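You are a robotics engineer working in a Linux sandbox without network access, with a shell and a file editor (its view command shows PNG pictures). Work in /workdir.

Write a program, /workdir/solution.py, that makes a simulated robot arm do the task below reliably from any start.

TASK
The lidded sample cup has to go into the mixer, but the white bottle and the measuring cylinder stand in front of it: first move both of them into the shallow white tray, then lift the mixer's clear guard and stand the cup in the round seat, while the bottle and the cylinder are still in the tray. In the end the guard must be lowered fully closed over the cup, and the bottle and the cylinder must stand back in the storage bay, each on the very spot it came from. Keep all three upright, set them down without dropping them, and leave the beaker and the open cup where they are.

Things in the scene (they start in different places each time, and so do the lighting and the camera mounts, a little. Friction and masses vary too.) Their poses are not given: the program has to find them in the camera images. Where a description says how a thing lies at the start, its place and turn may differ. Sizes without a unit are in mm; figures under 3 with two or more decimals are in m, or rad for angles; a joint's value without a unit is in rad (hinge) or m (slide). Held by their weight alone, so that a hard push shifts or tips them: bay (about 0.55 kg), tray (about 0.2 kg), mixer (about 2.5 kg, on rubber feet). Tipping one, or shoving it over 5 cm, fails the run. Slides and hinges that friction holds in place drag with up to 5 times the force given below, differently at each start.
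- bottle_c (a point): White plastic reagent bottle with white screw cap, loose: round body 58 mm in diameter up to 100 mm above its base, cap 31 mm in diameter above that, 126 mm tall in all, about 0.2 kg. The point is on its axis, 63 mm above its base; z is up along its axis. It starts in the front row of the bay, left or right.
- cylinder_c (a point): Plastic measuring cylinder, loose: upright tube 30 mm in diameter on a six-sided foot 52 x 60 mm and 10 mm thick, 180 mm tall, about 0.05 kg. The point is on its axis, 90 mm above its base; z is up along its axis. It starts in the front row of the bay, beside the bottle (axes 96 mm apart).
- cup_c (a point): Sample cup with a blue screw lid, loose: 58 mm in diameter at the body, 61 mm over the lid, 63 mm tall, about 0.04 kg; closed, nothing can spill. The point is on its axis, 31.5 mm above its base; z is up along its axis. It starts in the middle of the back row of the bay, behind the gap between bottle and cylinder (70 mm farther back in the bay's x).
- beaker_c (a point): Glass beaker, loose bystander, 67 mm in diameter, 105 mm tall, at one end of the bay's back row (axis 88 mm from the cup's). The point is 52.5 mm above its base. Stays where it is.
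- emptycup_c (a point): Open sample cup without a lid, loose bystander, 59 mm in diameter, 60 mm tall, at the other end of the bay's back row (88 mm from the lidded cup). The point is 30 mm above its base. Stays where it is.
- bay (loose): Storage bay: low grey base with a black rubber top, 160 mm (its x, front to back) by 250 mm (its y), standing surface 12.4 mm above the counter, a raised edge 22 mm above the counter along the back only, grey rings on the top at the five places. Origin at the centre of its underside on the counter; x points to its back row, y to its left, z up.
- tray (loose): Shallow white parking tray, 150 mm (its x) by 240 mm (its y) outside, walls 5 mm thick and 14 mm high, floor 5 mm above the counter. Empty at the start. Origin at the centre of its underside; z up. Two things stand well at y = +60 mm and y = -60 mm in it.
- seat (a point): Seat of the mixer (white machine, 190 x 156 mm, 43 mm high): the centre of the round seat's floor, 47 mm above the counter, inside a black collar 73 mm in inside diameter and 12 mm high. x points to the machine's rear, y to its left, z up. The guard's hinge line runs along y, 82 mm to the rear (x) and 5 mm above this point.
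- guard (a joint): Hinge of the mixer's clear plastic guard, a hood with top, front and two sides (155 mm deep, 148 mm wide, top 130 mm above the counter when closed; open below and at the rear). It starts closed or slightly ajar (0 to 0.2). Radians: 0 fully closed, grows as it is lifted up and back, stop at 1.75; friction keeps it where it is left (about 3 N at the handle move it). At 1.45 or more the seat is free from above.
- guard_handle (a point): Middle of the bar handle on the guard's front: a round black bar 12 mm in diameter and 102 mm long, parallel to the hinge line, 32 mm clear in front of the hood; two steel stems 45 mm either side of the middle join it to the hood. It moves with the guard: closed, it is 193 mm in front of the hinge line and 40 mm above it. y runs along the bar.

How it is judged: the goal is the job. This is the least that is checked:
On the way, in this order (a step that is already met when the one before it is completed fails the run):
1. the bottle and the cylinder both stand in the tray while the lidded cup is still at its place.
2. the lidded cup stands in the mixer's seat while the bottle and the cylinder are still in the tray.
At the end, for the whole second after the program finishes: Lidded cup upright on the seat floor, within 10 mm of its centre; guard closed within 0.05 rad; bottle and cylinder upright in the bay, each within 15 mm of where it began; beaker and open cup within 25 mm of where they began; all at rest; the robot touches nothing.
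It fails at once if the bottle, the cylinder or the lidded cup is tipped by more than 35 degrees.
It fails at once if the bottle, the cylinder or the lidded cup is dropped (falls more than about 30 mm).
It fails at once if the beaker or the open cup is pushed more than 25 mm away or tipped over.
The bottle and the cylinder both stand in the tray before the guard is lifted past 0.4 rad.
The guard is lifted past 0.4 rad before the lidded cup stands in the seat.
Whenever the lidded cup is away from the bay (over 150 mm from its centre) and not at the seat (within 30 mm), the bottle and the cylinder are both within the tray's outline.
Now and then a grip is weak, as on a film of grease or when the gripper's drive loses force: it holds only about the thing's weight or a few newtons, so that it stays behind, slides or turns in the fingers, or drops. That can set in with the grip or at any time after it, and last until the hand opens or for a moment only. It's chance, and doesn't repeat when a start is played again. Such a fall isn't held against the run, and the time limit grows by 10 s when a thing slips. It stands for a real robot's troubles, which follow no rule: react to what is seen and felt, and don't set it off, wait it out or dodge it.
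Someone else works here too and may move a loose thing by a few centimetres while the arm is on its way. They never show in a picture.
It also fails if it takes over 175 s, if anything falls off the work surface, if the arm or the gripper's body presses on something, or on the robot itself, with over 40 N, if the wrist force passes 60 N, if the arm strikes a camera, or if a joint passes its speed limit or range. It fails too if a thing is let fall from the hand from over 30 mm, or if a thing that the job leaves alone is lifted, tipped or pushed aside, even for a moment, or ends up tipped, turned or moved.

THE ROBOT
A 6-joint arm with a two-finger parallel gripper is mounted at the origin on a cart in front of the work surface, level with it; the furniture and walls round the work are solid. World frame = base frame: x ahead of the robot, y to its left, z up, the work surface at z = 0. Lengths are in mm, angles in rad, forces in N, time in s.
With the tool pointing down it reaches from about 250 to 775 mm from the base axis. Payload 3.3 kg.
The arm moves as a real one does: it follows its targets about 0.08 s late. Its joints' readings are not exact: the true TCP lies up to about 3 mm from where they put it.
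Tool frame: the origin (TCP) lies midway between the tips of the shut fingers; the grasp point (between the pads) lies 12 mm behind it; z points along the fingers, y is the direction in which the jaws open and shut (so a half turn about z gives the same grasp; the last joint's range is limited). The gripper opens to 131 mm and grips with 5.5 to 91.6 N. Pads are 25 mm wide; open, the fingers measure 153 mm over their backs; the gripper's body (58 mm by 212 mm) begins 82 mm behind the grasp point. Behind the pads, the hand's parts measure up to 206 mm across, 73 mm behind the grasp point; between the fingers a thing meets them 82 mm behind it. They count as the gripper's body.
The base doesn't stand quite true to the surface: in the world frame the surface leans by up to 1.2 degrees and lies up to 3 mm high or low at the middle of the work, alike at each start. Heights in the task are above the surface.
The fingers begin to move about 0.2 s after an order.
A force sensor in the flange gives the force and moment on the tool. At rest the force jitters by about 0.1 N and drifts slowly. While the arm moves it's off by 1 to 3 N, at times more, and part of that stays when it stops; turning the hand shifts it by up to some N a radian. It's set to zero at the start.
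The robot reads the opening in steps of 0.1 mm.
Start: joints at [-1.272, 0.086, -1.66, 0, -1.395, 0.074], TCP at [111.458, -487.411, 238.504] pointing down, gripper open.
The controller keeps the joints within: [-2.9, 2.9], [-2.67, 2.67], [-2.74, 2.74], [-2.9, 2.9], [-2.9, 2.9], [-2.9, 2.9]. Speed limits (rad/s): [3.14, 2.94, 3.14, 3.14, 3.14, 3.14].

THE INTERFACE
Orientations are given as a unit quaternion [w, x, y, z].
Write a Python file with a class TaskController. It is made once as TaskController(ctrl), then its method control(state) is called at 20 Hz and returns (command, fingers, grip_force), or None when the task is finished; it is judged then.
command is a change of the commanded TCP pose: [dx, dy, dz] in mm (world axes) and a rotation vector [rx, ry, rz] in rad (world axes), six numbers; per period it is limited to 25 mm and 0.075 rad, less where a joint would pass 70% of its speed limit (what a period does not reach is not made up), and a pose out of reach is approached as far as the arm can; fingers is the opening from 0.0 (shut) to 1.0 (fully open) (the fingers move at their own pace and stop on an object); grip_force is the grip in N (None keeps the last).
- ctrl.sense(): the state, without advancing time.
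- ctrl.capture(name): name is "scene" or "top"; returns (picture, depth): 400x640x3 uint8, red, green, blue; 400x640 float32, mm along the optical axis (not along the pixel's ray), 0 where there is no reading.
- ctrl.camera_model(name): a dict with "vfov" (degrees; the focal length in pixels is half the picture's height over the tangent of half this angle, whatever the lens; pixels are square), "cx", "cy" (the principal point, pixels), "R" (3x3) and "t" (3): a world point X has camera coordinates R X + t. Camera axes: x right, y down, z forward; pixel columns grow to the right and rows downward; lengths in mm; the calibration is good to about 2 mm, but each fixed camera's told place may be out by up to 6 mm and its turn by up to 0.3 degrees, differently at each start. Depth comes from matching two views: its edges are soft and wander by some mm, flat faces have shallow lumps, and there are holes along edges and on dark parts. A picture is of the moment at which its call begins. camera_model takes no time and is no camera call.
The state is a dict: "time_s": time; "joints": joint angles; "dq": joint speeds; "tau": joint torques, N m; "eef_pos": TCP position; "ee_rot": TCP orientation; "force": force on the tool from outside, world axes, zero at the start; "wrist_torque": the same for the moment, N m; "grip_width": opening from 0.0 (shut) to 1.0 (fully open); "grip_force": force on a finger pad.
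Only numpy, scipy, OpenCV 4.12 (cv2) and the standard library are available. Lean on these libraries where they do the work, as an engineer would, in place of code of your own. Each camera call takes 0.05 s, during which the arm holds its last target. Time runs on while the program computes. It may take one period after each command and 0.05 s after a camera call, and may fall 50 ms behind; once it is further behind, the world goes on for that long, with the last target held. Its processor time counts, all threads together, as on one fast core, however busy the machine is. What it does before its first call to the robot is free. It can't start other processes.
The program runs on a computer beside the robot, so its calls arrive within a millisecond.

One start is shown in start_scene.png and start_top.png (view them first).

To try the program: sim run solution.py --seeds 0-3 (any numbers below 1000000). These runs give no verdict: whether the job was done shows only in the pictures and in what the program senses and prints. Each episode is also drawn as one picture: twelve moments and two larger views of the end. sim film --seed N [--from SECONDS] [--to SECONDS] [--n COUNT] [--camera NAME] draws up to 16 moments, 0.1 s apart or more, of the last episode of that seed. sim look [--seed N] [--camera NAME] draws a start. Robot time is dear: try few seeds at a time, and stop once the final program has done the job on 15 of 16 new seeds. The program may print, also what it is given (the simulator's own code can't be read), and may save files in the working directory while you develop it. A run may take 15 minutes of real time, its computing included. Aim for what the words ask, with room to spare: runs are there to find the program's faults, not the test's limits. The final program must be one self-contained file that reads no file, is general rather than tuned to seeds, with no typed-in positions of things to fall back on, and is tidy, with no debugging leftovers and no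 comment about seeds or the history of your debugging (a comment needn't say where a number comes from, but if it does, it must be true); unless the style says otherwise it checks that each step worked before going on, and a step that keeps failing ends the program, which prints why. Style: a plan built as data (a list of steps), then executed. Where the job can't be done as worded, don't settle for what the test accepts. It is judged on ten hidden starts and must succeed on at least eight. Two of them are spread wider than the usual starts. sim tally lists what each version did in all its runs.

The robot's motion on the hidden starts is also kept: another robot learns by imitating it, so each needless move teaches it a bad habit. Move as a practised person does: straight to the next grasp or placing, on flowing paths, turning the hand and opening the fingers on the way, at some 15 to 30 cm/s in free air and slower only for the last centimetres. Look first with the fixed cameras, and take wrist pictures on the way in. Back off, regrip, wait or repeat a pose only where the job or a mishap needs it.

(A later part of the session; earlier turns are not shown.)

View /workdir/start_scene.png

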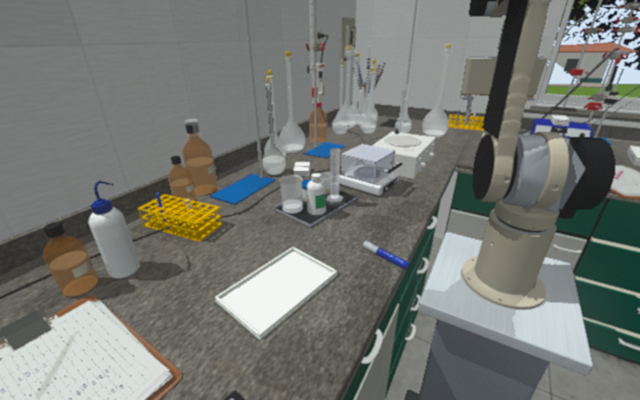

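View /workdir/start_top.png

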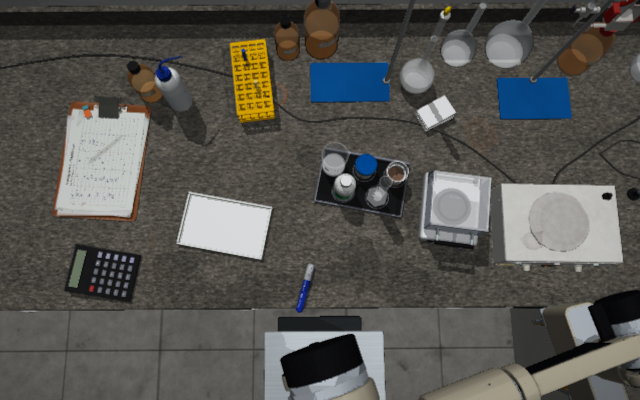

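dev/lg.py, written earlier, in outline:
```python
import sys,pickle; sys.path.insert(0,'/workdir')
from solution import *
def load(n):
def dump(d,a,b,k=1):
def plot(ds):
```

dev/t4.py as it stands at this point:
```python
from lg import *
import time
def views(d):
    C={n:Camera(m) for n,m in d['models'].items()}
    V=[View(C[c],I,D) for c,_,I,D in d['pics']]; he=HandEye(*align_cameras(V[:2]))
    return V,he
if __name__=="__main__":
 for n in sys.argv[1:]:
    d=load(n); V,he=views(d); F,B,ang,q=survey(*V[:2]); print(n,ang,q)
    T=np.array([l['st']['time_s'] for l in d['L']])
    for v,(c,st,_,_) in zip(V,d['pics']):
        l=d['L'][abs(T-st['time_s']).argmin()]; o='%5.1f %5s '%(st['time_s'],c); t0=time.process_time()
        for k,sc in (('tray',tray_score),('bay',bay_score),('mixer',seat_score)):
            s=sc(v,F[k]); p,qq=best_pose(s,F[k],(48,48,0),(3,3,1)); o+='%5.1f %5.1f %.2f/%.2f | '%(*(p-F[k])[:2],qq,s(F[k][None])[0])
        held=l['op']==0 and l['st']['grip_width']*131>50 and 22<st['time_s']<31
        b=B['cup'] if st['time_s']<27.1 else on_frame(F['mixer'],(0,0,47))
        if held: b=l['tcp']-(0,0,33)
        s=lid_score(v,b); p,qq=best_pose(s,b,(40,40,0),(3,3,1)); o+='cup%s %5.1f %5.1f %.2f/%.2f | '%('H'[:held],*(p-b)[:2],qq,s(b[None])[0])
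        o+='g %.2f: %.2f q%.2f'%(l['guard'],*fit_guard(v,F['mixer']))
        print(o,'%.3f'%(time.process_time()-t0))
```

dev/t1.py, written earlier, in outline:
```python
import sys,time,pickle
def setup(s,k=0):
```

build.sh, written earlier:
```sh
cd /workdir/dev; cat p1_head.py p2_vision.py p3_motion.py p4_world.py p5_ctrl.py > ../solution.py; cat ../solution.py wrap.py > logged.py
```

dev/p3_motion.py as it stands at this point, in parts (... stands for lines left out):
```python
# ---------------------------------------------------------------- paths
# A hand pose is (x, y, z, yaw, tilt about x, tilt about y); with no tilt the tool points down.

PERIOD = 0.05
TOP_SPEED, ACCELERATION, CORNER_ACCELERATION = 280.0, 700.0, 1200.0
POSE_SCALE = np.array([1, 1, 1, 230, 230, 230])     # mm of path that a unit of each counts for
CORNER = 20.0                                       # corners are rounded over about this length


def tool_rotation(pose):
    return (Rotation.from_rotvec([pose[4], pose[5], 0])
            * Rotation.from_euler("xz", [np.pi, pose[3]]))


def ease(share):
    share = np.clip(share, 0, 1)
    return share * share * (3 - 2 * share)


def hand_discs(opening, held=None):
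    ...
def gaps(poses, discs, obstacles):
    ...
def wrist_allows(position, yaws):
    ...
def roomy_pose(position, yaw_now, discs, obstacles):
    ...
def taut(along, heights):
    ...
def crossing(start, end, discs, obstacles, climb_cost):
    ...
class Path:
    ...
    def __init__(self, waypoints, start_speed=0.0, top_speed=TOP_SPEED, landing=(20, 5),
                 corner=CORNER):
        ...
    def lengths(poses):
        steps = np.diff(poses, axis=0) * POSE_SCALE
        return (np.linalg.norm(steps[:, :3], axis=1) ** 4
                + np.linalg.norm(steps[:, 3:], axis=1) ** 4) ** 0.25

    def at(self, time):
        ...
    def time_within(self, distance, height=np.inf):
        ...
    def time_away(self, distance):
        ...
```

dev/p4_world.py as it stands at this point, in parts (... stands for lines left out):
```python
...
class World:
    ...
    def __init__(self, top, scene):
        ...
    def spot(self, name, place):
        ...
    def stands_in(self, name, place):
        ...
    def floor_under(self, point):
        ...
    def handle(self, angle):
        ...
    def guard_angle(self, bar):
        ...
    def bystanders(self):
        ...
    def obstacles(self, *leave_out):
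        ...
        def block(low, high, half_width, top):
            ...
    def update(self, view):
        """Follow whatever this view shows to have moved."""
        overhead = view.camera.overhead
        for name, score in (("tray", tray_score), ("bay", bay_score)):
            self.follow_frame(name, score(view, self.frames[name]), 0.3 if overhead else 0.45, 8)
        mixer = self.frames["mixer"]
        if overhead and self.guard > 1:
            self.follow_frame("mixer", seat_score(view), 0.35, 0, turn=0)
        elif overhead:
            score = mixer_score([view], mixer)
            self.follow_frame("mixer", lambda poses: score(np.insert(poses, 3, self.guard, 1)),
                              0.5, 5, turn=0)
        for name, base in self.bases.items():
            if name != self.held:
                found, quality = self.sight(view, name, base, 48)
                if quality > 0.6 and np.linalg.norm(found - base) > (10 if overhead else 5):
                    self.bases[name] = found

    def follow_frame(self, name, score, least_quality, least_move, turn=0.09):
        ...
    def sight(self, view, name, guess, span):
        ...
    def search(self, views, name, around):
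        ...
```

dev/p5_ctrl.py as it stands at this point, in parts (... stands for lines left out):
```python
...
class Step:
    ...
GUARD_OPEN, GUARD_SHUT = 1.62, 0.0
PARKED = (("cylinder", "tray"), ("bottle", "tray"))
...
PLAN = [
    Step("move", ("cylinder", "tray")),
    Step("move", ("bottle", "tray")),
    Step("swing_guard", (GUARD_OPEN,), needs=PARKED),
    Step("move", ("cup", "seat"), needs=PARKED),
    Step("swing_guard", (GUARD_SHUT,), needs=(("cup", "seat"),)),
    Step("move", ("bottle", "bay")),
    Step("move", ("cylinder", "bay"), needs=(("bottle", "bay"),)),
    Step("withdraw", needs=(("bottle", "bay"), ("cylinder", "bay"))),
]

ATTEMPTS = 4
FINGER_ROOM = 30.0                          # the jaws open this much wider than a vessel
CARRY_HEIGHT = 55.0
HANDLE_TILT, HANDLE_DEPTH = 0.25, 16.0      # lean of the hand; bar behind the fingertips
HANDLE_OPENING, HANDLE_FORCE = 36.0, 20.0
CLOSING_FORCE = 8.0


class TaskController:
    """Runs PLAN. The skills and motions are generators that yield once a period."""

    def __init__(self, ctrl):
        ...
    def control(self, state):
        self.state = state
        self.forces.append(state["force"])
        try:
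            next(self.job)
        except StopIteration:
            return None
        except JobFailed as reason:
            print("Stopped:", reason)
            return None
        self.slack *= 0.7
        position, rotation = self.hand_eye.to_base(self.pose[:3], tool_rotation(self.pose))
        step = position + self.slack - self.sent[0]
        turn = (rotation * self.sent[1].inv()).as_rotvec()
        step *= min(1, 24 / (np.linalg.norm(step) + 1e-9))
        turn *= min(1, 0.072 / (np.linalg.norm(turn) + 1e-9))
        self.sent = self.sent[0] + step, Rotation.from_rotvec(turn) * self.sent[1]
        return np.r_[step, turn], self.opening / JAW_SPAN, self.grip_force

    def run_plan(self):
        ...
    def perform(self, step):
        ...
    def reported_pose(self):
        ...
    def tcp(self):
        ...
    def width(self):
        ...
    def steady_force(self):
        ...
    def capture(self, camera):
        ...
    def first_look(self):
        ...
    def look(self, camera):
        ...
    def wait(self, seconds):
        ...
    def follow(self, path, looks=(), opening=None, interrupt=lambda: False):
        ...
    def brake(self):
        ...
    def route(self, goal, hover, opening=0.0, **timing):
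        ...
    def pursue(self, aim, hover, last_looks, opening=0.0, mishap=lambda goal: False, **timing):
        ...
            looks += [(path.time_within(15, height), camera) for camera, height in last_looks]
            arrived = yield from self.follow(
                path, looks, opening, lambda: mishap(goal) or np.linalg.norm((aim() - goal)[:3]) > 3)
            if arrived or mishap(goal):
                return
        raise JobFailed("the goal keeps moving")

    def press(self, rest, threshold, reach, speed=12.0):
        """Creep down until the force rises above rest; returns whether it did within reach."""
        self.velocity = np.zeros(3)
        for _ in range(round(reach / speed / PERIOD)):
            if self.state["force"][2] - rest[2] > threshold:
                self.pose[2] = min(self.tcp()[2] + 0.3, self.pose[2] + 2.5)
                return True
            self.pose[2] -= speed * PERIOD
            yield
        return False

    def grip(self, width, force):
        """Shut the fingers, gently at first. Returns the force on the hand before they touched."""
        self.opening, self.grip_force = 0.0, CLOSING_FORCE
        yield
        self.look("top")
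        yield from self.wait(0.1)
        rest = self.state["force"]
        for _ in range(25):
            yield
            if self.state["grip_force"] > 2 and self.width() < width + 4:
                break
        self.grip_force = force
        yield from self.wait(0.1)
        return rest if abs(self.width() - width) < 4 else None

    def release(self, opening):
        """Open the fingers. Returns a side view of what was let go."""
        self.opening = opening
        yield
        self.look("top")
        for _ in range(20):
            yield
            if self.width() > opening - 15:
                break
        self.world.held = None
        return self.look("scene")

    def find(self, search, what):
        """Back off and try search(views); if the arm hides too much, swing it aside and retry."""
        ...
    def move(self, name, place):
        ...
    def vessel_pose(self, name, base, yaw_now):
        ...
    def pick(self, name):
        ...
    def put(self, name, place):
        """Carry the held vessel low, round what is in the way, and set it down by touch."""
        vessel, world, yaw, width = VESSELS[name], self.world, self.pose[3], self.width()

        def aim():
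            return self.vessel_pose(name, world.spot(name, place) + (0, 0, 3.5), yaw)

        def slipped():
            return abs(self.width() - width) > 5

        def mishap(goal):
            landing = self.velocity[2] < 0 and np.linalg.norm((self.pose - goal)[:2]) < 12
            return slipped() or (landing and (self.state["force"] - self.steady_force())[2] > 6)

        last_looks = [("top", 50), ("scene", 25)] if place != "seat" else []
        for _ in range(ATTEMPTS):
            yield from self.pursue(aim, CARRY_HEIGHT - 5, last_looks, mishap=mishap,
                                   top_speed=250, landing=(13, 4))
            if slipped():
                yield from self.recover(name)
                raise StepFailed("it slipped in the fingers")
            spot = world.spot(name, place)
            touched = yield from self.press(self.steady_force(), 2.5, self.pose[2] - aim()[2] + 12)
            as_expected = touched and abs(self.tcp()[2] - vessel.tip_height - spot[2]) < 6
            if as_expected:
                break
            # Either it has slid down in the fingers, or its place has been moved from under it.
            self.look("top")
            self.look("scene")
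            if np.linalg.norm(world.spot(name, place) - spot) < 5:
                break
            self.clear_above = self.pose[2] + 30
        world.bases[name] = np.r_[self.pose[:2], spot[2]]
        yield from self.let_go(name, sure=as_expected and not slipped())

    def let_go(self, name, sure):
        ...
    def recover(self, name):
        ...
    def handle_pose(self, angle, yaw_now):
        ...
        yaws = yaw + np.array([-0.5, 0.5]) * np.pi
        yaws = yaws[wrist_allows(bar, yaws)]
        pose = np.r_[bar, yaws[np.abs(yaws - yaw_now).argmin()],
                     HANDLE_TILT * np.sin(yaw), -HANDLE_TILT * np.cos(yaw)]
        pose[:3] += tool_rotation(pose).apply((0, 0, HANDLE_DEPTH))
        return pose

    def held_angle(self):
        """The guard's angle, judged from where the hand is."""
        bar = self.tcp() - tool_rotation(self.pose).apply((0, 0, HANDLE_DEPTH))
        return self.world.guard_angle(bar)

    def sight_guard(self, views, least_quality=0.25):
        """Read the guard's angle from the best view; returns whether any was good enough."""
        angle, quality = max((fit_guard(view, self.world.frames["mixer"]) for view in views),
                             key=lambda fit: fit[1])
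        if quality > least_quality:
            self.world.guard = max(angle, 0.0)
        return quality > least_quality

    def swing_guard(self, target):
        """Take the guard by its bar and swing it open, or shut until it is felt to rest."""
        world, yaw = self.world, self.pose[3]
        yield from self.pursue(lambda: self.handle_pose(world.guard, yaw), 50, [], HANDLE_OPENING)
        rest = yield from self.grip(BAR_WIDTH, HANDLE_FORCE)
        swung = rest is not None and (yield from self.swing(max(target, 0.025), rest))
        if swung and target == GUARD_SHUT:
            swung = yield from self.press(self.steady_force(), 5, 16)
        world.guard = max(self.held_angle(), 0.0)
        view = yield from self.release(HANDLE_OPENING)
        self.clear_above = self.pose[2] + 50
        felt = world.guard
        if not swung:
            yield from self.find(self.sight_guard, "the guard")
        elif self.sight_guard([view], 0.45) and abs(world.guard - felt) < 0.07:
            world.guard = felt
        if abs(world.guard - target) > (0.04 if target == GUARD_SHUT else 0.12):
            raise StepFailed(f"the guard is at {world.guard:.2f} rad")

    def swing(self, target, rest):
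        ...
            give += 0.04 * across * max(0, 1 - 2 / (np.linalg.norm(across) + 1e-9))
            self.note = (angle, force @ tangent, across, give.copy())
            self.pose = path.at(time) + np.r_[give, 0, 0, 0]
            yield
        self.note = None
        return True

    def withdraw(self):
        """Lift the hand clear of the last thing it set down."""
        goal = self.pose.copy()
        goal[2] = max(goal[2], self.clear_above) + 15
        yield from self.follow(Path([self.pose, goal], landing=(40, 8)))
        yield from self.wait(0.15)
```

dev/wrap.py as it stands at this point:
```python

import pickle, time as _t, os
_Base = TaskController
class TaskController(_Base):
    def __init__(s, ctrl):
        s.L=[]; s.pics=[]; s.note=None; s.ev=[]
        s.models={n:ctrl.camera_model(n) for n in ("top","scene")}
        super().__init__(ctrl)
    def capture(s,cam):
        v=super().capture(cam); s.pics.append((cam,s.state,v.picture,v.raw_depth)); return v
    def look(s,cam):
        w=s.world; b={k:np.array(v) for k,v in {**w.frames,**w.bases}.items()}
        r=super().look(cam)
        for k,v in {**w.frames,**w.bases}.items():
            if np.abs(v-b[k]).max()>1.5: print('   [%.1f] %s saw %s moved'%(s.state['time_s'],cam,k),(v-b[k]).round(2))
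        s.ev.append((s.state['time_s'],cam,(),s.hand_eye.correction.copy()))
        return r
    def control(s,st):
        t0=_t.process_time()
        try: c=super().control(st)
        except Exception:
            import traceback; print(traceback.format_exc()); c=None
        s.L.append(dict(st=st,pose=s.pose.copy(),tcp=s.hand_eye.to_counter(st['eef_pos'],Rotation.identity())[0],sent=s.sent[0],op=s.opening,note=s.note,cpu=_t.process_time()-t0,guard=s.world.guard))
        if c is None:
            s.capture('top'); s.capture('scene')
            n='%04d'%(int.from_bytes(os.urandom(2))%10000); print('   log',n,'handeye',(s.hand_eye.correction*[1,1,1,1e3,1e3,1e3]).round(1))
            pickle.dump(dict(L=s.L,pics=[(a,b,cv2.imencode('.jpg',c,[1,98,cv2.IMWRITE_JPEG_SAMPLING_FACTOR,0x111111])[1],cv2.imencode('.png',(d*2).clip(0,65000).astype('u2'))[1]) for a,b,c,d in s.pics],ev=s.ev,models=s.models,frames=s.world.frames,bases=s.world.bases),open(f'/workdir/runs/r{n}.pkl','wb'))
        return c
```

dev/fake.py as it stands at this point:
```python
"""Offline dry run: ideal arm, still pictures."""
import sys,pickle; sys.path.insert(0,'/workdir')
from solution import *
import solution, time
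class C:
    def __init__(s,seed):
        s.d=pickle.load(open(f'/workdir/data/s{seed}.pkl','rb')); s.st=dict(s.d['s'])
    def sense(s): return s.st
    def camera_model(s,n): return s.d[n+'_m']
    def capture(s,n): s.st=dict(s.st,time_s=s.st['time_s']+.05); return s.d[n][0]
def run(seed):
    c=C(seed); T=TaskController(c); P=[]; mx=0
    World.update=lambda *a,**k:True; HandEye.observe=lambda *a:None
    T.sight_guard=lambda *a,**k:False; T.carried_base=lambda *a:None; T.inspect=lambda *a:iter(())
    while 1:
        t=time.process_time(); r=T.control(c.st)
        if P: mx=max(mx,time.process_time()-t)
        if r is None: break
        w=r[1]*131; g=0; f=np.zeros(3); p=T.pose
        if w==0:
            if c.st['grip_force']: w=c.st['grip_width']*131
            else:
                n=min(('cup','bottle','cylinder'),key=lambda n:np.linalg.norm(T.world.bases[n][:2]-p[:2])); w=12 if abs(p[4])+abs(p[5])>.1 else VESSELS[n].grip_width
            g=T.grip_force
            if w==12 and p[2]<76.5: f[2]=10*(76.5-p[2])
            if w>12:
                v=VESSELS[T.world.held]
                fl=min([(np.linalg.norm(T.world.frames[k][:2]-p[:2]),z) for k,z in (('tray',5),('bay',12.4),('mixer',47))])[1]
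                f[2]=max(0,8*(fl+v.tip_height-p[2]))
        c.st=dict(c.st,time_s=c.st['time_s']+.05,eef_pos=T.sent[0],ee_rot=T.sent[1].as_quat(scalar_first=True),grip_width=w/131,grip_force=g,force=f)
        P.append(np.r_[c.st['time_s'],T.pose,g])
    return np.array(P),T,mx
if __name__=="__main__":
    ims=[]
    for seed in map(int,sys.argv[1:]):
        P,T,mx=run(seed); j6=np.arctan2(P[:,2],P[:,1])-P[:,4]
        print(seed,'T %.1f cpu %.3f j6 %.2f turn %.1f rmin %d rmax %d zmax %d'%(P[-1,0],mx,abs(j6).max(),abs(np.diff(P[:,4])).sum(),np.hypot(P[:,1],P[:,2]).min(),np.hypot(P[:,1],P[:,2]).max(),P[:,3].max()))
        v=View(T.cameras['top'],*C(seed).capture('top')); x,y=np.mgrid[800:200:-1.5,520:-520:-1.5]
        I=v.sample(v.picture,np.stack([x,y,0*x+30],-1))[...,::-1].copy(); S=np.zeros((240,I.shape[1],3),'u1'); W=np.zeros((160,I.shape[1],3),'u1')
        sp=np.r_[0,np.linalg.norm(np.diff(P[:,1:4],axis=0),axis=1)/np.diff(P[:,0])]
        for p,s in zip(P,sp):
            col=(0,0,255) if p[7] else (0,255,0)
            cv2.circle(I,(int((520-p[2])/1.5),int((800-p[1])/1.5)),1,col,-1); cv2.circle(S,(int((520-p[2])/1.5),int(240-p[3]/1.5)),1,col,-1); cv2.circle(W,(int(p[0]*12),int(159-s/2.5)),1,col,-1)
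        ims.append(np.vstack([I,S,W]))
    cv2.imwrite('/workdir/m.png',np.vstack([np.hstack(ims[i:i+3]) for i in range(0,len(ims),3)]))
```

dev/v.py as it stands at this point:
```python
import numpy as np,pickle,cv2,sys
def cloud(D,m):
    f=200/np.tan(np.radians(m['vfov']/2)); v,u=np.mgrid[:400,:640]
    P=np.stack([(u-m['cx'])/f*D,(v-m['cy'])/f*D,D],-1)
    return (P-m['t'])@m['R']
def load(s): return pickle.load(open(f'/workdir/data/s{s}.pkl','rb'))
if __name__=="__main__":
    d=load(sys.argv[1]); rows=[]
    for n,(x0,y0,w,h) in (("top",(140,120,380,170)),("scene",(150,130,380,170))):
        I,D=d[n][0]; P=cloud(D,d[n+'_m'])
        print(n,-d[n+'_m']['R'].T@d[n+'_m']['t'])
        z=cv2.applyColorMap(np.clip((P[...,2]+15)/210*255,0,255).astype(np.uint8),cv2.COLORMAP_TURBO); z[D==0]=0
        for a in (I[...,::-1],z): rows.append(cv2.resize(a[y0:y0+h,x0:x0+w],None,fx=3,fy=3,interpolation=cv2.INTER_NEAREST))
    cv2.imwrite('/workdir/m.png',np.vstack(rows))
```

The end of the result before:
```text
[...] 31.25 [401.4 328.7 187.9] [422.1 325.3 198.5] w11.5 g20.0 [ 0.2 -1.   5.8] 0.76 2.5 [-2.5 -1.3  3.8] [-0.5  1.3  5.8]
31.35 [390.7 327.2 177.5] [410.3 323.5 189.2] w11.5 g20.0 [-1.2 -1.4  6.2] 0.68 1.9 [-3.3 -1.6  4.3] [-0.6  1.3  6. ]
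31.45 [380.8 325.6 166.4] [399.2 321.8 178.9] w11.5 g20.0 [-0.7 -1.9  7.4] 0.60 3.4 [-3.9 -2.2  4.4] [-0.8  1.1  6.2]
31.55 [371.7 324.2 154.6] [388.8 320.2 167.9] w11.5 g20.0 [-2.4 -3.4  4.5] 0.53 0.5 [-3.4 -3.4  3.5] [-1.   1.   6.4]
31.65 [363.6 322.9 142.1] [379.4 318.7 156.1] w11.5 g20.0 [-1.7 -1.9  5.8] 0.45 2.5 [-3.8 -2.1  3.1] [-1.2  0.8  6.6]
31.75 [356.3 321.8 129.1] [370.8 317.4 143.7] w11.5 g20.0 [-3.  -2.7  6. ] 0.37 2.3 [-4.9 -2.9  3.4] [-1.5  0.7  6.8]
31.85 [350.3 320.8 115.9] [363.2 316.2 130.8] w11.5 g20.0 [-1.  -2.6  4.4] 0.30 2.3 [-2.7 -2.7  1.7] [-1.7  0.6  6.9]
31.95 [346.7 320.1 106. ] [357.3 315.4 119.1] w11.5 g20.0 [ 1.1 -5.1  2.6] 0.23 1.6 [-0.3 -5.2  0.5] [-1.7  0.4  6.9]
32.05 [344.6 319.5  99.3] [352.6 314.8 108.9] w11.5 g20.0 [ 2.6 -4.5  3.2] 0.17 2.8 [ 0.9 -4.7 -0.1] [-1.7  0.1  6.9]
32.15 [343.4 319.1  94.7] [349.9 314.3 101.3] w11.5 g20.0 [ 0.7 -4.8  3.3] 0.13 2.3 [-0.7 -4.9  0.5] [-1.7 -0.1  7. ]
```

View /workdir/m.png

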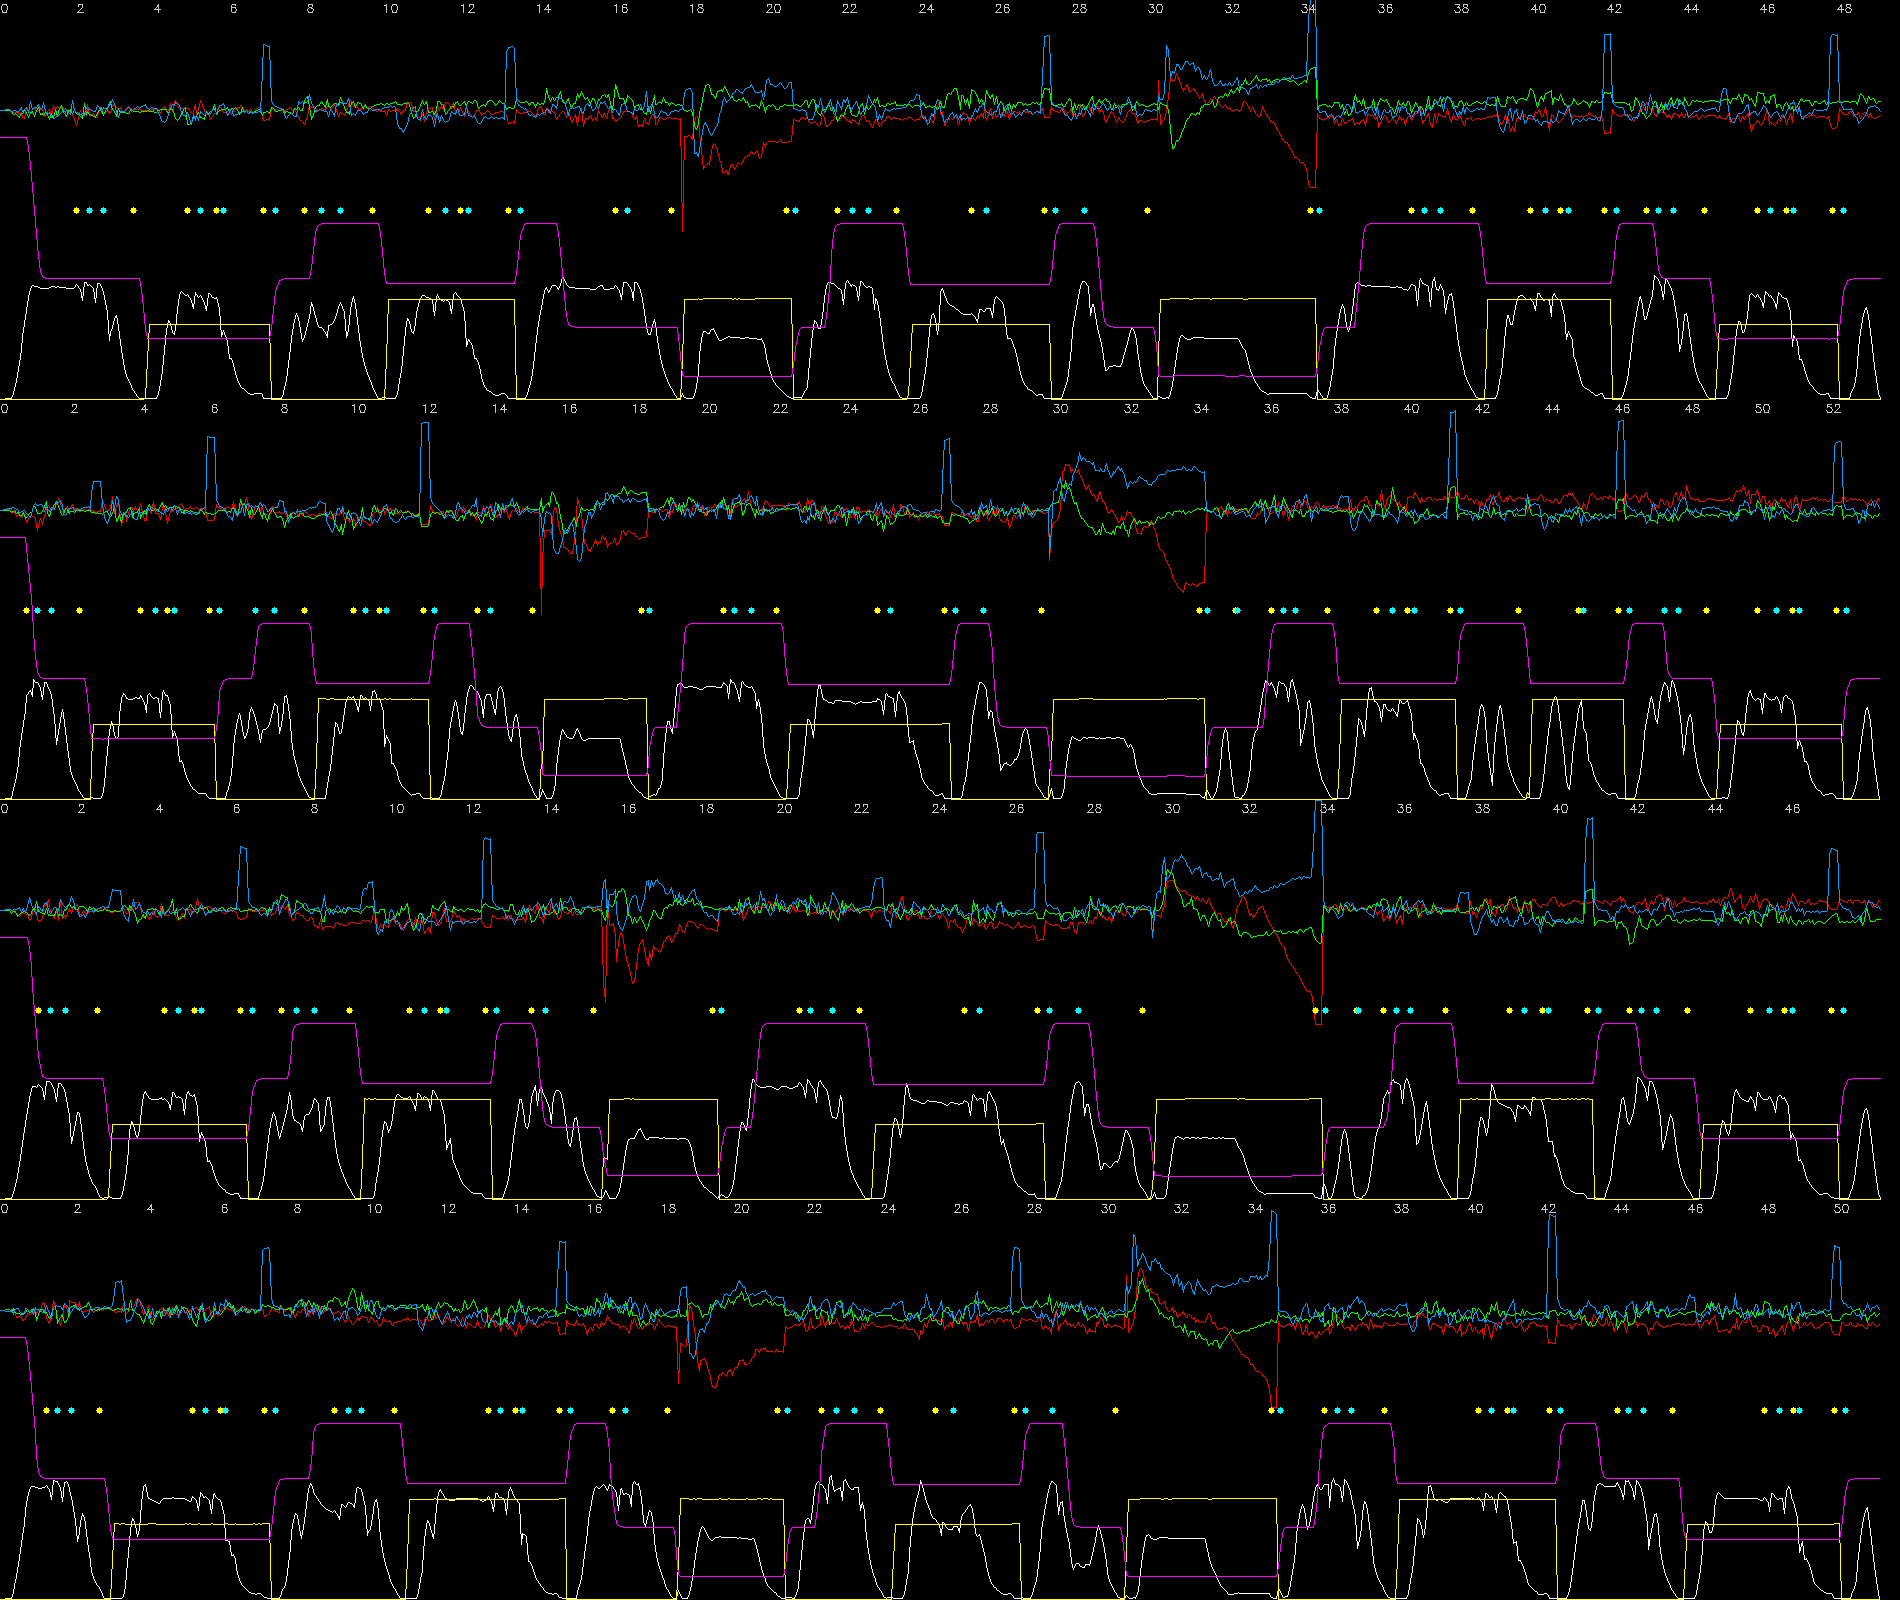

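```bash
cd /workdir/dev; python3 - <<'E'
t=open('p3_motion.py').read()
t=t.replace('''def ease(share):''','''def reachable_share(joints, step, turn):
    """The share of a change of pose that the arm's controller will carry out in one period."""
    frame, point, axes, points = np.eye(3), np.zeros(3), [], []
    for angle, (axis, link) in zip(joints, ARM):
        axes.append(frame @ axis)
        points.append(point)
        frame = frame @ Rotation.from_rotvec(angle * np.array(axis)).as_matrix()
        point = point + frame @ link
    jacobian = np.c_[np.cross(axes, point - np.array(points)), axes].T
    joint_steps = np.linalg.lstsq(jacobian, np.r_[step, turn], rcond=None)[0]
    return 1 / max(1, np.linalg.norm(step) / 24, np.linalg.norm(turn) / 0.072,
                   np.abs(joint_steps).max() / (JOINT_SPEED * PERIOD))


def ease(share):''',1)
t=t.replace('''rounded over about this length
''','''rounded over about this length
JOINT_SPEED = 1.85
ARM = (((0, 0, 1), (0, 13.5, 279.0)), ((0, 1, 0), (0, 0, 391.8)),   # each joint's axis and link
       ((0, -1, 0), (0, 0, 472.2)), ((0, 0, 1), (0, -50.4, 0)),
       ((0, -1, 0), (0, 0, 348.3)), ((0, 0, 1), (0, 0, 0)))
''')
t=t.replace('''        steps = np.diff(poses, axis=0) * POSE_SCALE
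        return (np.linalg.norm(steps[:, :3], axis=1) ** 4
                + np.linalg.norm(steps[:, 3:], axis=1) ** 4) ** 0.25
''','''        """The length of each leg; turning the hand or its last joint counts as distance too."""
        steps = np.diff(poses, axis=0)
        wrist = np.diff(np.arctan2(poses[:, 1], poses[:, 0])) - steps[:, 3]
        turn = np.maximum(np.linalg.norm(steps[:, 3:], axis=1), 0.85 * np.abs(wrist))
        return (np.linalg.norm(steps[:, :3], axis=1) ** 4 + (TURN_RADIUS * turn) ** 4) ** 0.25
''')
t=t.replace("POSE_SCALE = np.array([1, 1, 1, 230, 230, 230])     # mm of path that a unit of each counts for","TURN_RADIUS = 230.0                                 # the path length that a radian counts for")
open('p3_motion.py','w').write(t)

t=open('p4_world.py').read()
t=t.replace("seat_score(view), 0.35, 0","seat_score(view), 0.55, 0")
open('p4_world.py','w').write(t)

t=open('p5_ctrl.py').read()
t=t.replace('''        step *= min(1, 24 / (np.linalg.norm(step) + 1e-9))
        turn *= min(1, 0.072 / (np.linalg.norm(turn) + 1e-9))
''','''        share = reachable_share(state["joints"], step, turn)
        step, turn = share * step, share * turn
''')
t=t.replace("0.25, 16.0 ","0.25, 18.0 ").replace("36.0, 20.0\nCLOSING_FORCE = 8.0","36.0, 24.0\nCLOSING_FORCE = 5.5")
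t=t.replace("world.bases[name] = np.r_[self.pose[:2], spot[2]]","world.bases[name] = np.r_[self.tcp()[:2], spot[2]]")
t=t.replace("reach, speed=12.0","reach, speed=10.0").replace("(0, 0, 3.5)","(0, 0, 3)").replace("landing=(13, 4)","landing=(11, 4)")
a=t.index('    def grip('); b=t.index('    def release(')
t=t[:a]+'''    def grip(self, width, force):
        """Shut the fingers gently, then squeeze.

        Returns the force on the hand before they touched, or None if they hold nothing of
        this width. If one finger meets something that does not give, the hand centres itself.
        """
        self.opening, self.grip_force = 0.0, CLOSING_FORCE
        self.velocity = np.zeros(3)
        yield
        self.look("top")
        yield from self.wait(0.1)
        rest, jaws = self.state["force"], tool_rotation(self.pose).apply((0, 1, 0))
        for _ in range(25):
            yield
            excess, push = self.width() - width, (self.state["force"] - rest) @ jaws
            if excess < 0.5 and (self.state["grip_force"] > 2 or excess < -4):
                break
            if abs(push) > 4 and self.state["grip_force"] > 2:
                self.pose[:3] += jaws * np.sign(push) * min(0.15 * excess, 0.8)
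        self.grip_force = force
        yield from self.wait(0.1)
        return rest if abs(self.width() - width) < 4 else None

'''+t[b:]
a=t.index('    def held_angle'); b=t.index('    def sight_guard')
t=t[:a]+'''    def held_angle(self, tcp):
        """The guard's angle if the hand holds its bar with the TCP at this point."""
        return self.world.guard_angle(tcp - tool_rotation(self.pose).apply((0, 0, HANDLE_DEPTH)))

'''+t[b:]
a=t.index('        swung = rest is not None'); b=t.index('    def withdraw')
t=t[:a]+'''        swung = rest is not None and (yield from self.swing(target, rest))
        felt = self.held_angle(self.tcp())
        world.guard = felt = 0.0 if swung and target == GUARD_SHUT else max(felt, 0.0)
        view = yield from self.release(HANDLE_OPENING)
        self.clear_above = self.pose[2] + 50
        if not swung:
            yield from self.find(self.sight_guard, "the guard")
        elif self.sight_guard([view], 0.45) and abs(world.guard - felt) < 0.06:
            world.guard = felt
        if abs(world.guard - target) > (0.035 if target == GUARD_SHUT else 0.12):
            raise StepFailed(f"the guard is at {world.guard:.2f} rad")

    def swing(self, target, rest):
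        """Move the bar round the hinge, giving way across the arc; returns whether it got there."""
        shutting, radius, speed = target == GUARD_SHUT, np.linalg.norm(HANDLE), 0.0
        sign = -1 if shutting else 1

        def heading(angle):
            return sign * (self.world.handle(angle + 0.01) - self.world.handle(angle - 0.01)) / (
                0.02 * radius)

        while True:
            angle = self.held_angle(self.pose[:3])
            left, along = sign * (target - angle) * radius, heading(self.held_angle(self.tcp()))
            force = self.state["force"] - rest
            if abs(self.width() - BAR_WIDTH) > 4 or np.linalg.norm(force) > 38 or left < -20:
                self.pose[:3] = (self.pose[:3] + self.tcp()) / 2
                return False
            if shutting and left < 14 and (self.steady_force() - self.state["force"]) @ along > 4:
                self.pose[:3] -= 1.8 * along
                return True
            if not shutting and left < 1:
                return True
            speed = min(speed + 20, SWING_SPEED, 10 + 4 * max(left - (4 if shutting else -4), 0))
            across = force - along * (force @ along)
            self.note = (angle, force @ along, across, left)
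            self.pose[:3] += (speed * PERIOD * heading(angle + sign * speed * PERIOD / 2 / radius)
                              + 0.03 * across * max(0, 1 - 3 / (np.linalg.norm(across) + 1e-9)))
            yield

'''+t[b:]
t=t.replace("CLOSING_FORCE = 5.5","SWING_SPEED = 150.0\nCLOSING_FORCE = 5.5")
open('p5_ctrl.py','w').write(t)
t=open('wrap.py').read().replace("        t0=_t.process_time()\n","        t0=_t.process_time(); s.note=None\n")
t=t.replace("    def control(s,st):","""    def grip(s,w,f):
        p=s.pose.copy(); r=yield from super().grip(w,f)
        if np.abs(p-s.pose).max()>.1: print('   centred',(s.pose-p)[:3].round(1))
        return r
    def control(s,st):""")
open('wrap.py','w').write(t)
t=open('fake.py').read().replace("if w==12 and p[2]<76.5: f[2]=10*(76.5-p[2])","if w==12 and p[2]<74.5: f[2]=10*(74.5-p[2])").replace("World.update=","solution.reachable_share=lambda *a:1; World.update=")
open('fake.py','w').write(t)
E
sh build.sh; python3 - <<'E'
from lg import *
d=load('1378'); e=0
# the arm model must reproduce the logged motion
for a,b in zip(d['L'][20:600:7],d['L'][21:601:7]):
    a,b=a['st'],b['st']; dq=np.abs(b['joints']-a['joints']).max()
    if dq<.01: continue
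    k=50; tr=(Rotation.from_quat(b['ee_rot'],scalar_first=True)*Rotation.from_quat(a['ee_rot'],scalar_first=True).inv()).as_rotvec(); st=b['eef_pos']-a['eef_pos']
    want=1/max(np.linalg.norm(st)*k/24,np.linalg.norm(tr)*k/.072,dq*k/(1.85*.05))
    e=max(e,abs(reachable_share((a['joints']+b['joints'])/2,st*k,tr*k)/want-1))
print('jacobian err',e)
E
OMP_NUM_THREADS=1 python3 fake.py 0 5 6; cd ..; sim run dev/logged.py --seeds 5-10
```

```text
jacobian err 0.00010815168657529739
0 T 48.2 cpu 0.022 j6 2.54 turn 6.3 rmin 340 rmax 695 zmax 273
5 T 45.3 cpu 0.024 j6 2.41 turn 5.8 rmin 357 rmax 688 zmax 274
6 T 45.2 cpu 0.021 j6 2.47 turn 5.7 rmin 369 rmax 675 zmax 274
seed 5: ran (49.43 s, 0.53 s of it while the program computed)
  peaks (forces smoothed over 0.04 s; joint_speed as a share of its limit): {'wrist_N': 18.38, 'joint_speed': 0.55}
  printed:
       centred [-0.1  0.  -0. ]
       centred [ 1.  -0.1  0.3]
       log 6621 handeye [-2.1 -1.2  1.4 -0.3 -0.6 -2.5]
seed 6: ran (49.38 s, 0.47 s of it while the program computed)
  peaks (forces smoothed over 0.04 s; joint_speed as a share of its limit): {'wrist_N': 17.08, 'joint_speed': 0.58}
  printed:
       centred [-1.9 -0.3 -0.5]
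       [18.6] top saw mixer moved [ 2.34 -0.58  0.  ]
       centred [0.1 0.  0. ]
       [40.2] scene saw bottle moved [5.41 2.31 0.  ]
       log 1607 handeye [-1.4 -2.3 -3.4  1.7  0.2 -2.2]
seed 7: ran (53.04 s, 0.54 s of it while the program computed)
  peaks (forces smoothed over 0.04 s; joint_speed as a share of its limit): {'wrist_N': 17.22, 'joint_speed': 0.51}
  printed:
       centred [-0.4  0.  -0.1]
       [24.2] top saw mixer moved [ 2.69 -0.92  0.  ]
       centred [ 0.1 -0.   0. ]
       log 6361 handeye [ 0.2 -1.   2.  -1.1  0.4 -3.6]
seed 8: ran (50.43 s, 0.48 s of it while the program computed)
  peaks (forces smoothed over 0.04 s; joint_speed as a share of its limit): {'wrist_N': 16.14, 'joint_speed': 0.46}; upsets: ['tray was moved 16 mm at 5.6 s']
  printed:
       [6.6] top saw tray moved [ 8.06 13.59 -0.  ]
       [21.9] scene saw bottle moved [-3.23 -4.92  0.  ]
       centred [ 0.4 -0.   0.1]
       log 8019 handeye [-2.6  0.9 -0.9  0.7  0.2 -1.6]
seed 9: ran (53.77 s, 0.57 s of it while the program computed)
  peaks (forces smoothed over 0.04 s; joint_speed as a share of its limit): {'wrist_N': 17.47, 'joint_speed': 0.42}; upsets: ['tray was moved 22 mm at 6.2 s']
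  printed:
       [1.4] scene saw tray moved [ 3.32 -8.19  0.01]
       [2.6] top saw tray moved [-3.34  8.19 -0.01]
       [5.6] scene saw tray moved [ 3.08 -9.91  0.  ]
       [6.0] top saw tray moved [-3.24  8.98 -0.  ]
       [6.2] scene saw tray moved [-16.33 -19.22   0.02]
       [7.5] top saw tray moved [-3.610e+00  1.001e+01 -1.000e-02]
       [7.8] scene saw tray moved [ 3.290e+00 -1.001e+01  1.000e-02]
       [10.1] top saw tray moved [-2.69  8.89 -0.01]
       [10.4] scene saw tray moved [ 3.48 -8.67  0.01]
       [11.7] top saw tray moved [-3.47  8.7  -0.  ]
       [14.7] scene saw tray moved [ 3.32 -8.89  0.  ]
       [15.1] top saw tray moved [-3.29  7.74  0.  ]
       [15.4] scene saw tray moved [ 3.32 -8.58  0.  ]
       [16.6] top saw tray moved [-3.48 10.09  0.  ]
       [16.9] scene saw tray moved [ 2.93 -9.62 -0.01]
       [19.0] top saw tray moved [-3.04  9.17  0.  ]
       centred [-0.2  0.  -0. ]
       [22.3] scene saw tray moved [ 3.53 -8.58  0.  ]
       [23.4] top saw tray moved [-3.42  8.52  0.  ]
       [23.7] scene saw tray moved [ 3.69 -9.22  0.  ]
       [24.9] top saw tray moved [-3.65  9.22  0.  ]
       [27.1] scene saw tray moved [ 3.67 -9.41  0.  ]
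       [28.7] top saw tray moved [-3.61  9.82 -0.  ]
       [29.0] scene saw tray moved [ 3.45 -9.11  0.  ]
       [31.4] top saw tray moved [-3.170e+00  1.037e+01 -1.000e-02]
       centred [ 1.  -0.2  0.3]
       [35.4] scene saw tray moved [  3.53 -11.32   0.02]
       [37.4] top saw tray moved [-4.310e+00  1.014e+01 -1.000e-02]
       [40.6] scene saw tray moved [ 4.33 -8.8   0.01]
       [41.0] top saw tray moved [-3.81  8.39 -0.01]
       [41.1] scene saw tray moved [ 3.42 -9.1   0.  ]
       [42.1] top saw tray moved [-3.42  9.1  -0.  ]
       [42.4] scene saw tray moved [ 3.24 -8.89  0.  ]
       [44.7] top saw tray moved [-3.84  9.62 -0.01]
       [45.0] scene saw tray moved [ 3.42 -9.62  0.  ]
       [46.2] top saw tray moved [-3.16  8.53  0.01]
       [49.1] scene saw tray moved [ 3.79 -8.31 -0.  ]
       [49.5] top saw tray moved [-3.47  8.7  -0.01]
       [49.7] scene saw tray moved [ 3.42 -8.89  0.01]
       [50.7] top saw tray moved [-3.42  8.83 -0.  ]
       [51.0] scene saw tray moved [ 3.42 -8.89  0.  ]
       log 5211 handeye [-0.6 -3.5  1.1 -0.3 -1.2 -1.5]
seed 10: ran (52.66 s, 0.51 s of it while the program computed)
  peaks (forces smoothed over 0.04 s; joint_speed as a share of its limit): {'wrist_N': 17.0, 'joint_speed': 0.51}
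  printed:
       centred [-0.1  0.  -0. ]
       [22.8] top saw mixer moved [1.79 1.44 0.  ]
       log 3278 handeye [ 1.3 -2.9  1.5 -2.2 -1.3 -0.9]
seed 5 drawn, picture: /workdir/pics/film_44_5.png
seed 6 drawn, picture: /workdir/pics/film_44_6.png
seed 7 drawn, picture: /workdir/pics/film_44_7.png
seed 8 drawn, picture: /workdir/pics/film_44_8.png
seed 9 drawn, picture: /workdir/pics/film_44_9.png
seed 10 drawn, picture: /workdir/pics/film_44_10.png
6 run
```

```bash
cd /workdir/dev; sed -i 's/self.follow_frame(name, score(view, self.frames\[name\]), 0.3 if overhead else 0.45, 8)/self.follow_frame(name, score(view, self.frames[name]),\n                              *((0.3, 8) if overhead else (0.45, 16)))/' p4_world.py; sh build.sh
cat > ev.py <<'E'
from t4 import *
from t1 import draw
R=[]
for n in sys.argv[1:]:
    d=load(n); V,he=views(d); F,B,ang,q=survey(*V[:2]); m=F['mixer']; top,sc=V[-2:]; L=d['L']
    o=n+' '
    for k in ('bottle','cylinder'):
        a,qa=fit_vessel([V[1]],VESSELS[k],B[k],8); a=a if qa>.7 else B[k]
        b,qb=max((fit_vessel([v],VESSELS[k],B[k],24) for v in ([sc] if k=='cylinder' else [v for v in V[-14:] if not v.camera.overhead][:3]+[sc])),key=lambda f:f[1]); o+='%s %4.1f(%.2f) '%(k[:3],np.linalg.norm(b-a),qb)
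    p,q=max((best_pose(mixer_score([t,sc],m),(*m,0),(8,8,.04,.06),(2,2,.02,.02)) for t in [v for v in V[-14:] if v.camera.overhead]),key=lambda f:f[1])
    s=np.r_[p[:2],47]; c,qc=max((best_pose(lid_score(t,s),s,(14,14,0),(2,2,1)) for t in [v for v in V[-14:] if v.camera.overhead]),key=lambda f:f[1])
    o+='mixer %4.1f guard %.3f cup-seat %s(%.2f) '%(np.linalg.norm(p[:2]-m[:2]),p[3],(c-s)[:2],qc)
    b2=max((best_pose(bay_score(t,F['bay']),F['bay'],(8,8,.03),(2,2,.02)) for t in [v for v in V[-14:] if v.camera.overhead]),key=lambda f:f[1])[0]; o+='bay %.1f '%np.linalg.norm((b2-F['bay'])[:2])
    N=[l['note'] for l in L if l['note']]; o+='drag %.0f across %.0f '%(np.percentile([-x[1] for x in N],80),max(np.linalg.norm(x[2]) for x in N))
    ends=[a['note'] for a,b in zip(L,L[1:]) if a['note'] and not b['note']]; o+='end '+' '.join('%.2f'%e[0] for e in ends)
    g=np.array([l['st']['grip_force'] for l in L]); op=np.array([l['op'] for l in L])
    dips=[round(L[i]['st']['time_s'],1) for i in range(4,len(L)) if op[i]==0 and g[i]<10 and g[i-4:i].max()>13 and op[i-8]==0]
    print(o,'dips',dips,'cpu %.3f'%max(l['cpu'] for l in L[1:]))
    S=[B[k]+circle(VESSELS[k].sections[-1][0],VESSELS[k].height) for k in ('bottle','cylinder')]
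    R.append(np.hstack([draw(sc,S,(*F['bay'][:2],90),75,2),draw(sc,[],(*m[:2],70),75,2),draw(top,[],(*m[:2],70),50,3)]))
if len(R)%2: R.append(R[0]*0)
cv2.imwrite('/workdir/m.png',np.vstack([np.hstack(R[i:i+2]) for i in range(0,len(R),2)]))
E
OMP_NUM_THREADS=1 python3 ev.py 6621 1607 6361 8019 5211 3278;  OMP_NUM_THREADS=1 python3 - <<'E'
from t4 import *
from t1 import draw
d=load('1607'); V,he=views(d); F,B,ang,q=survey(*V[:2]); R=[]
for v,p in zip(V,d['pics']):
    if p[0]=='scene' and (p[1]['time_s']>39.5 or p[1]['time_s']<7):
        f,q=fit_vessel([v],VESSELS['bottle'],B['bottle'],48); print(round(p[1]['time_s'],1),f-B['bottle'],round(q,2))
E
```

View /workdir/m.png

```text
6621 bot  2.1(0.91) cyl  1.0(0.83) mixer  1.4 guard -0.001 cup-seat [-0.9  2.5](0.12) bay 0.0 drag 8 across 14 end 1.61 0.01 dips [] cpu 0.061
1607 bot  4.2(0.95) cyl  0.7(0.84) mixer  2.4 guard 0.003 cup-seat [0.4 0.2](0.19) bay 0.2 drag 6 across 14 end 1.61 -0.00 dips [] cpu 0.065
6361 bot  1.1(0.93) cyl  2.7(0.52) mixer  2.6 guard -0.007 cup-seat [3.7 0.5](0.12) bay 0.2 drag 7 across 16 end 1.61 -0.01 dips [] cpu 0.060
8019 bot  3.9(0.93) cyl  0.6(0.82) mixer  0.8 guard 0.000 cup-seat [0.2 1.7](0.14) bay 0.6 drag 8 across 15 end 1.61 0.00 dips [] cpu 0.058
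5211 bot  3.0(0.92) cyl  4.0(0.84) mixer  1.6 guard -0.001 cup-seat [-1.3  2.1](0.16) bay 0.1 drag 8 across 15 end 1.61 0.00 dips [] cpu 0.060
3278 bot  1.1(0.92) cyl  2.5(0.87) mixer  2.8 guard -0.004 cup-seat [-0.7  1.6](0.18) bay 0.0 drag 7 across 16 end 1.61 -0.00 dips [] cpu 0.050
0.1 [-0.2  0.5  0. ] 0.93
1.3 [-0.1  0.3  0. ] 0.93
1.7 [0. 0. 0.] 0.93
4.6 [0. 0. 0.] 0.94
5.2 [0.3 0.8 0. ] 0.94
6.5 [0.9 0.5 0. ] 0.93
40.2 [5.1 2.9 0. ] 0.75
41.4 [3.7 1.9 0. ] 0.95
41.7 [2.9 0.9 0. ] 0.94
44.7 [3.1 1.3 0. ] 0.93
45.3 [3.5 2.7 0. ] 0.94
46.6 [4.  2.4 0. ] 0.95
47.6 [4.9 2.9 0. ] 0.92
```

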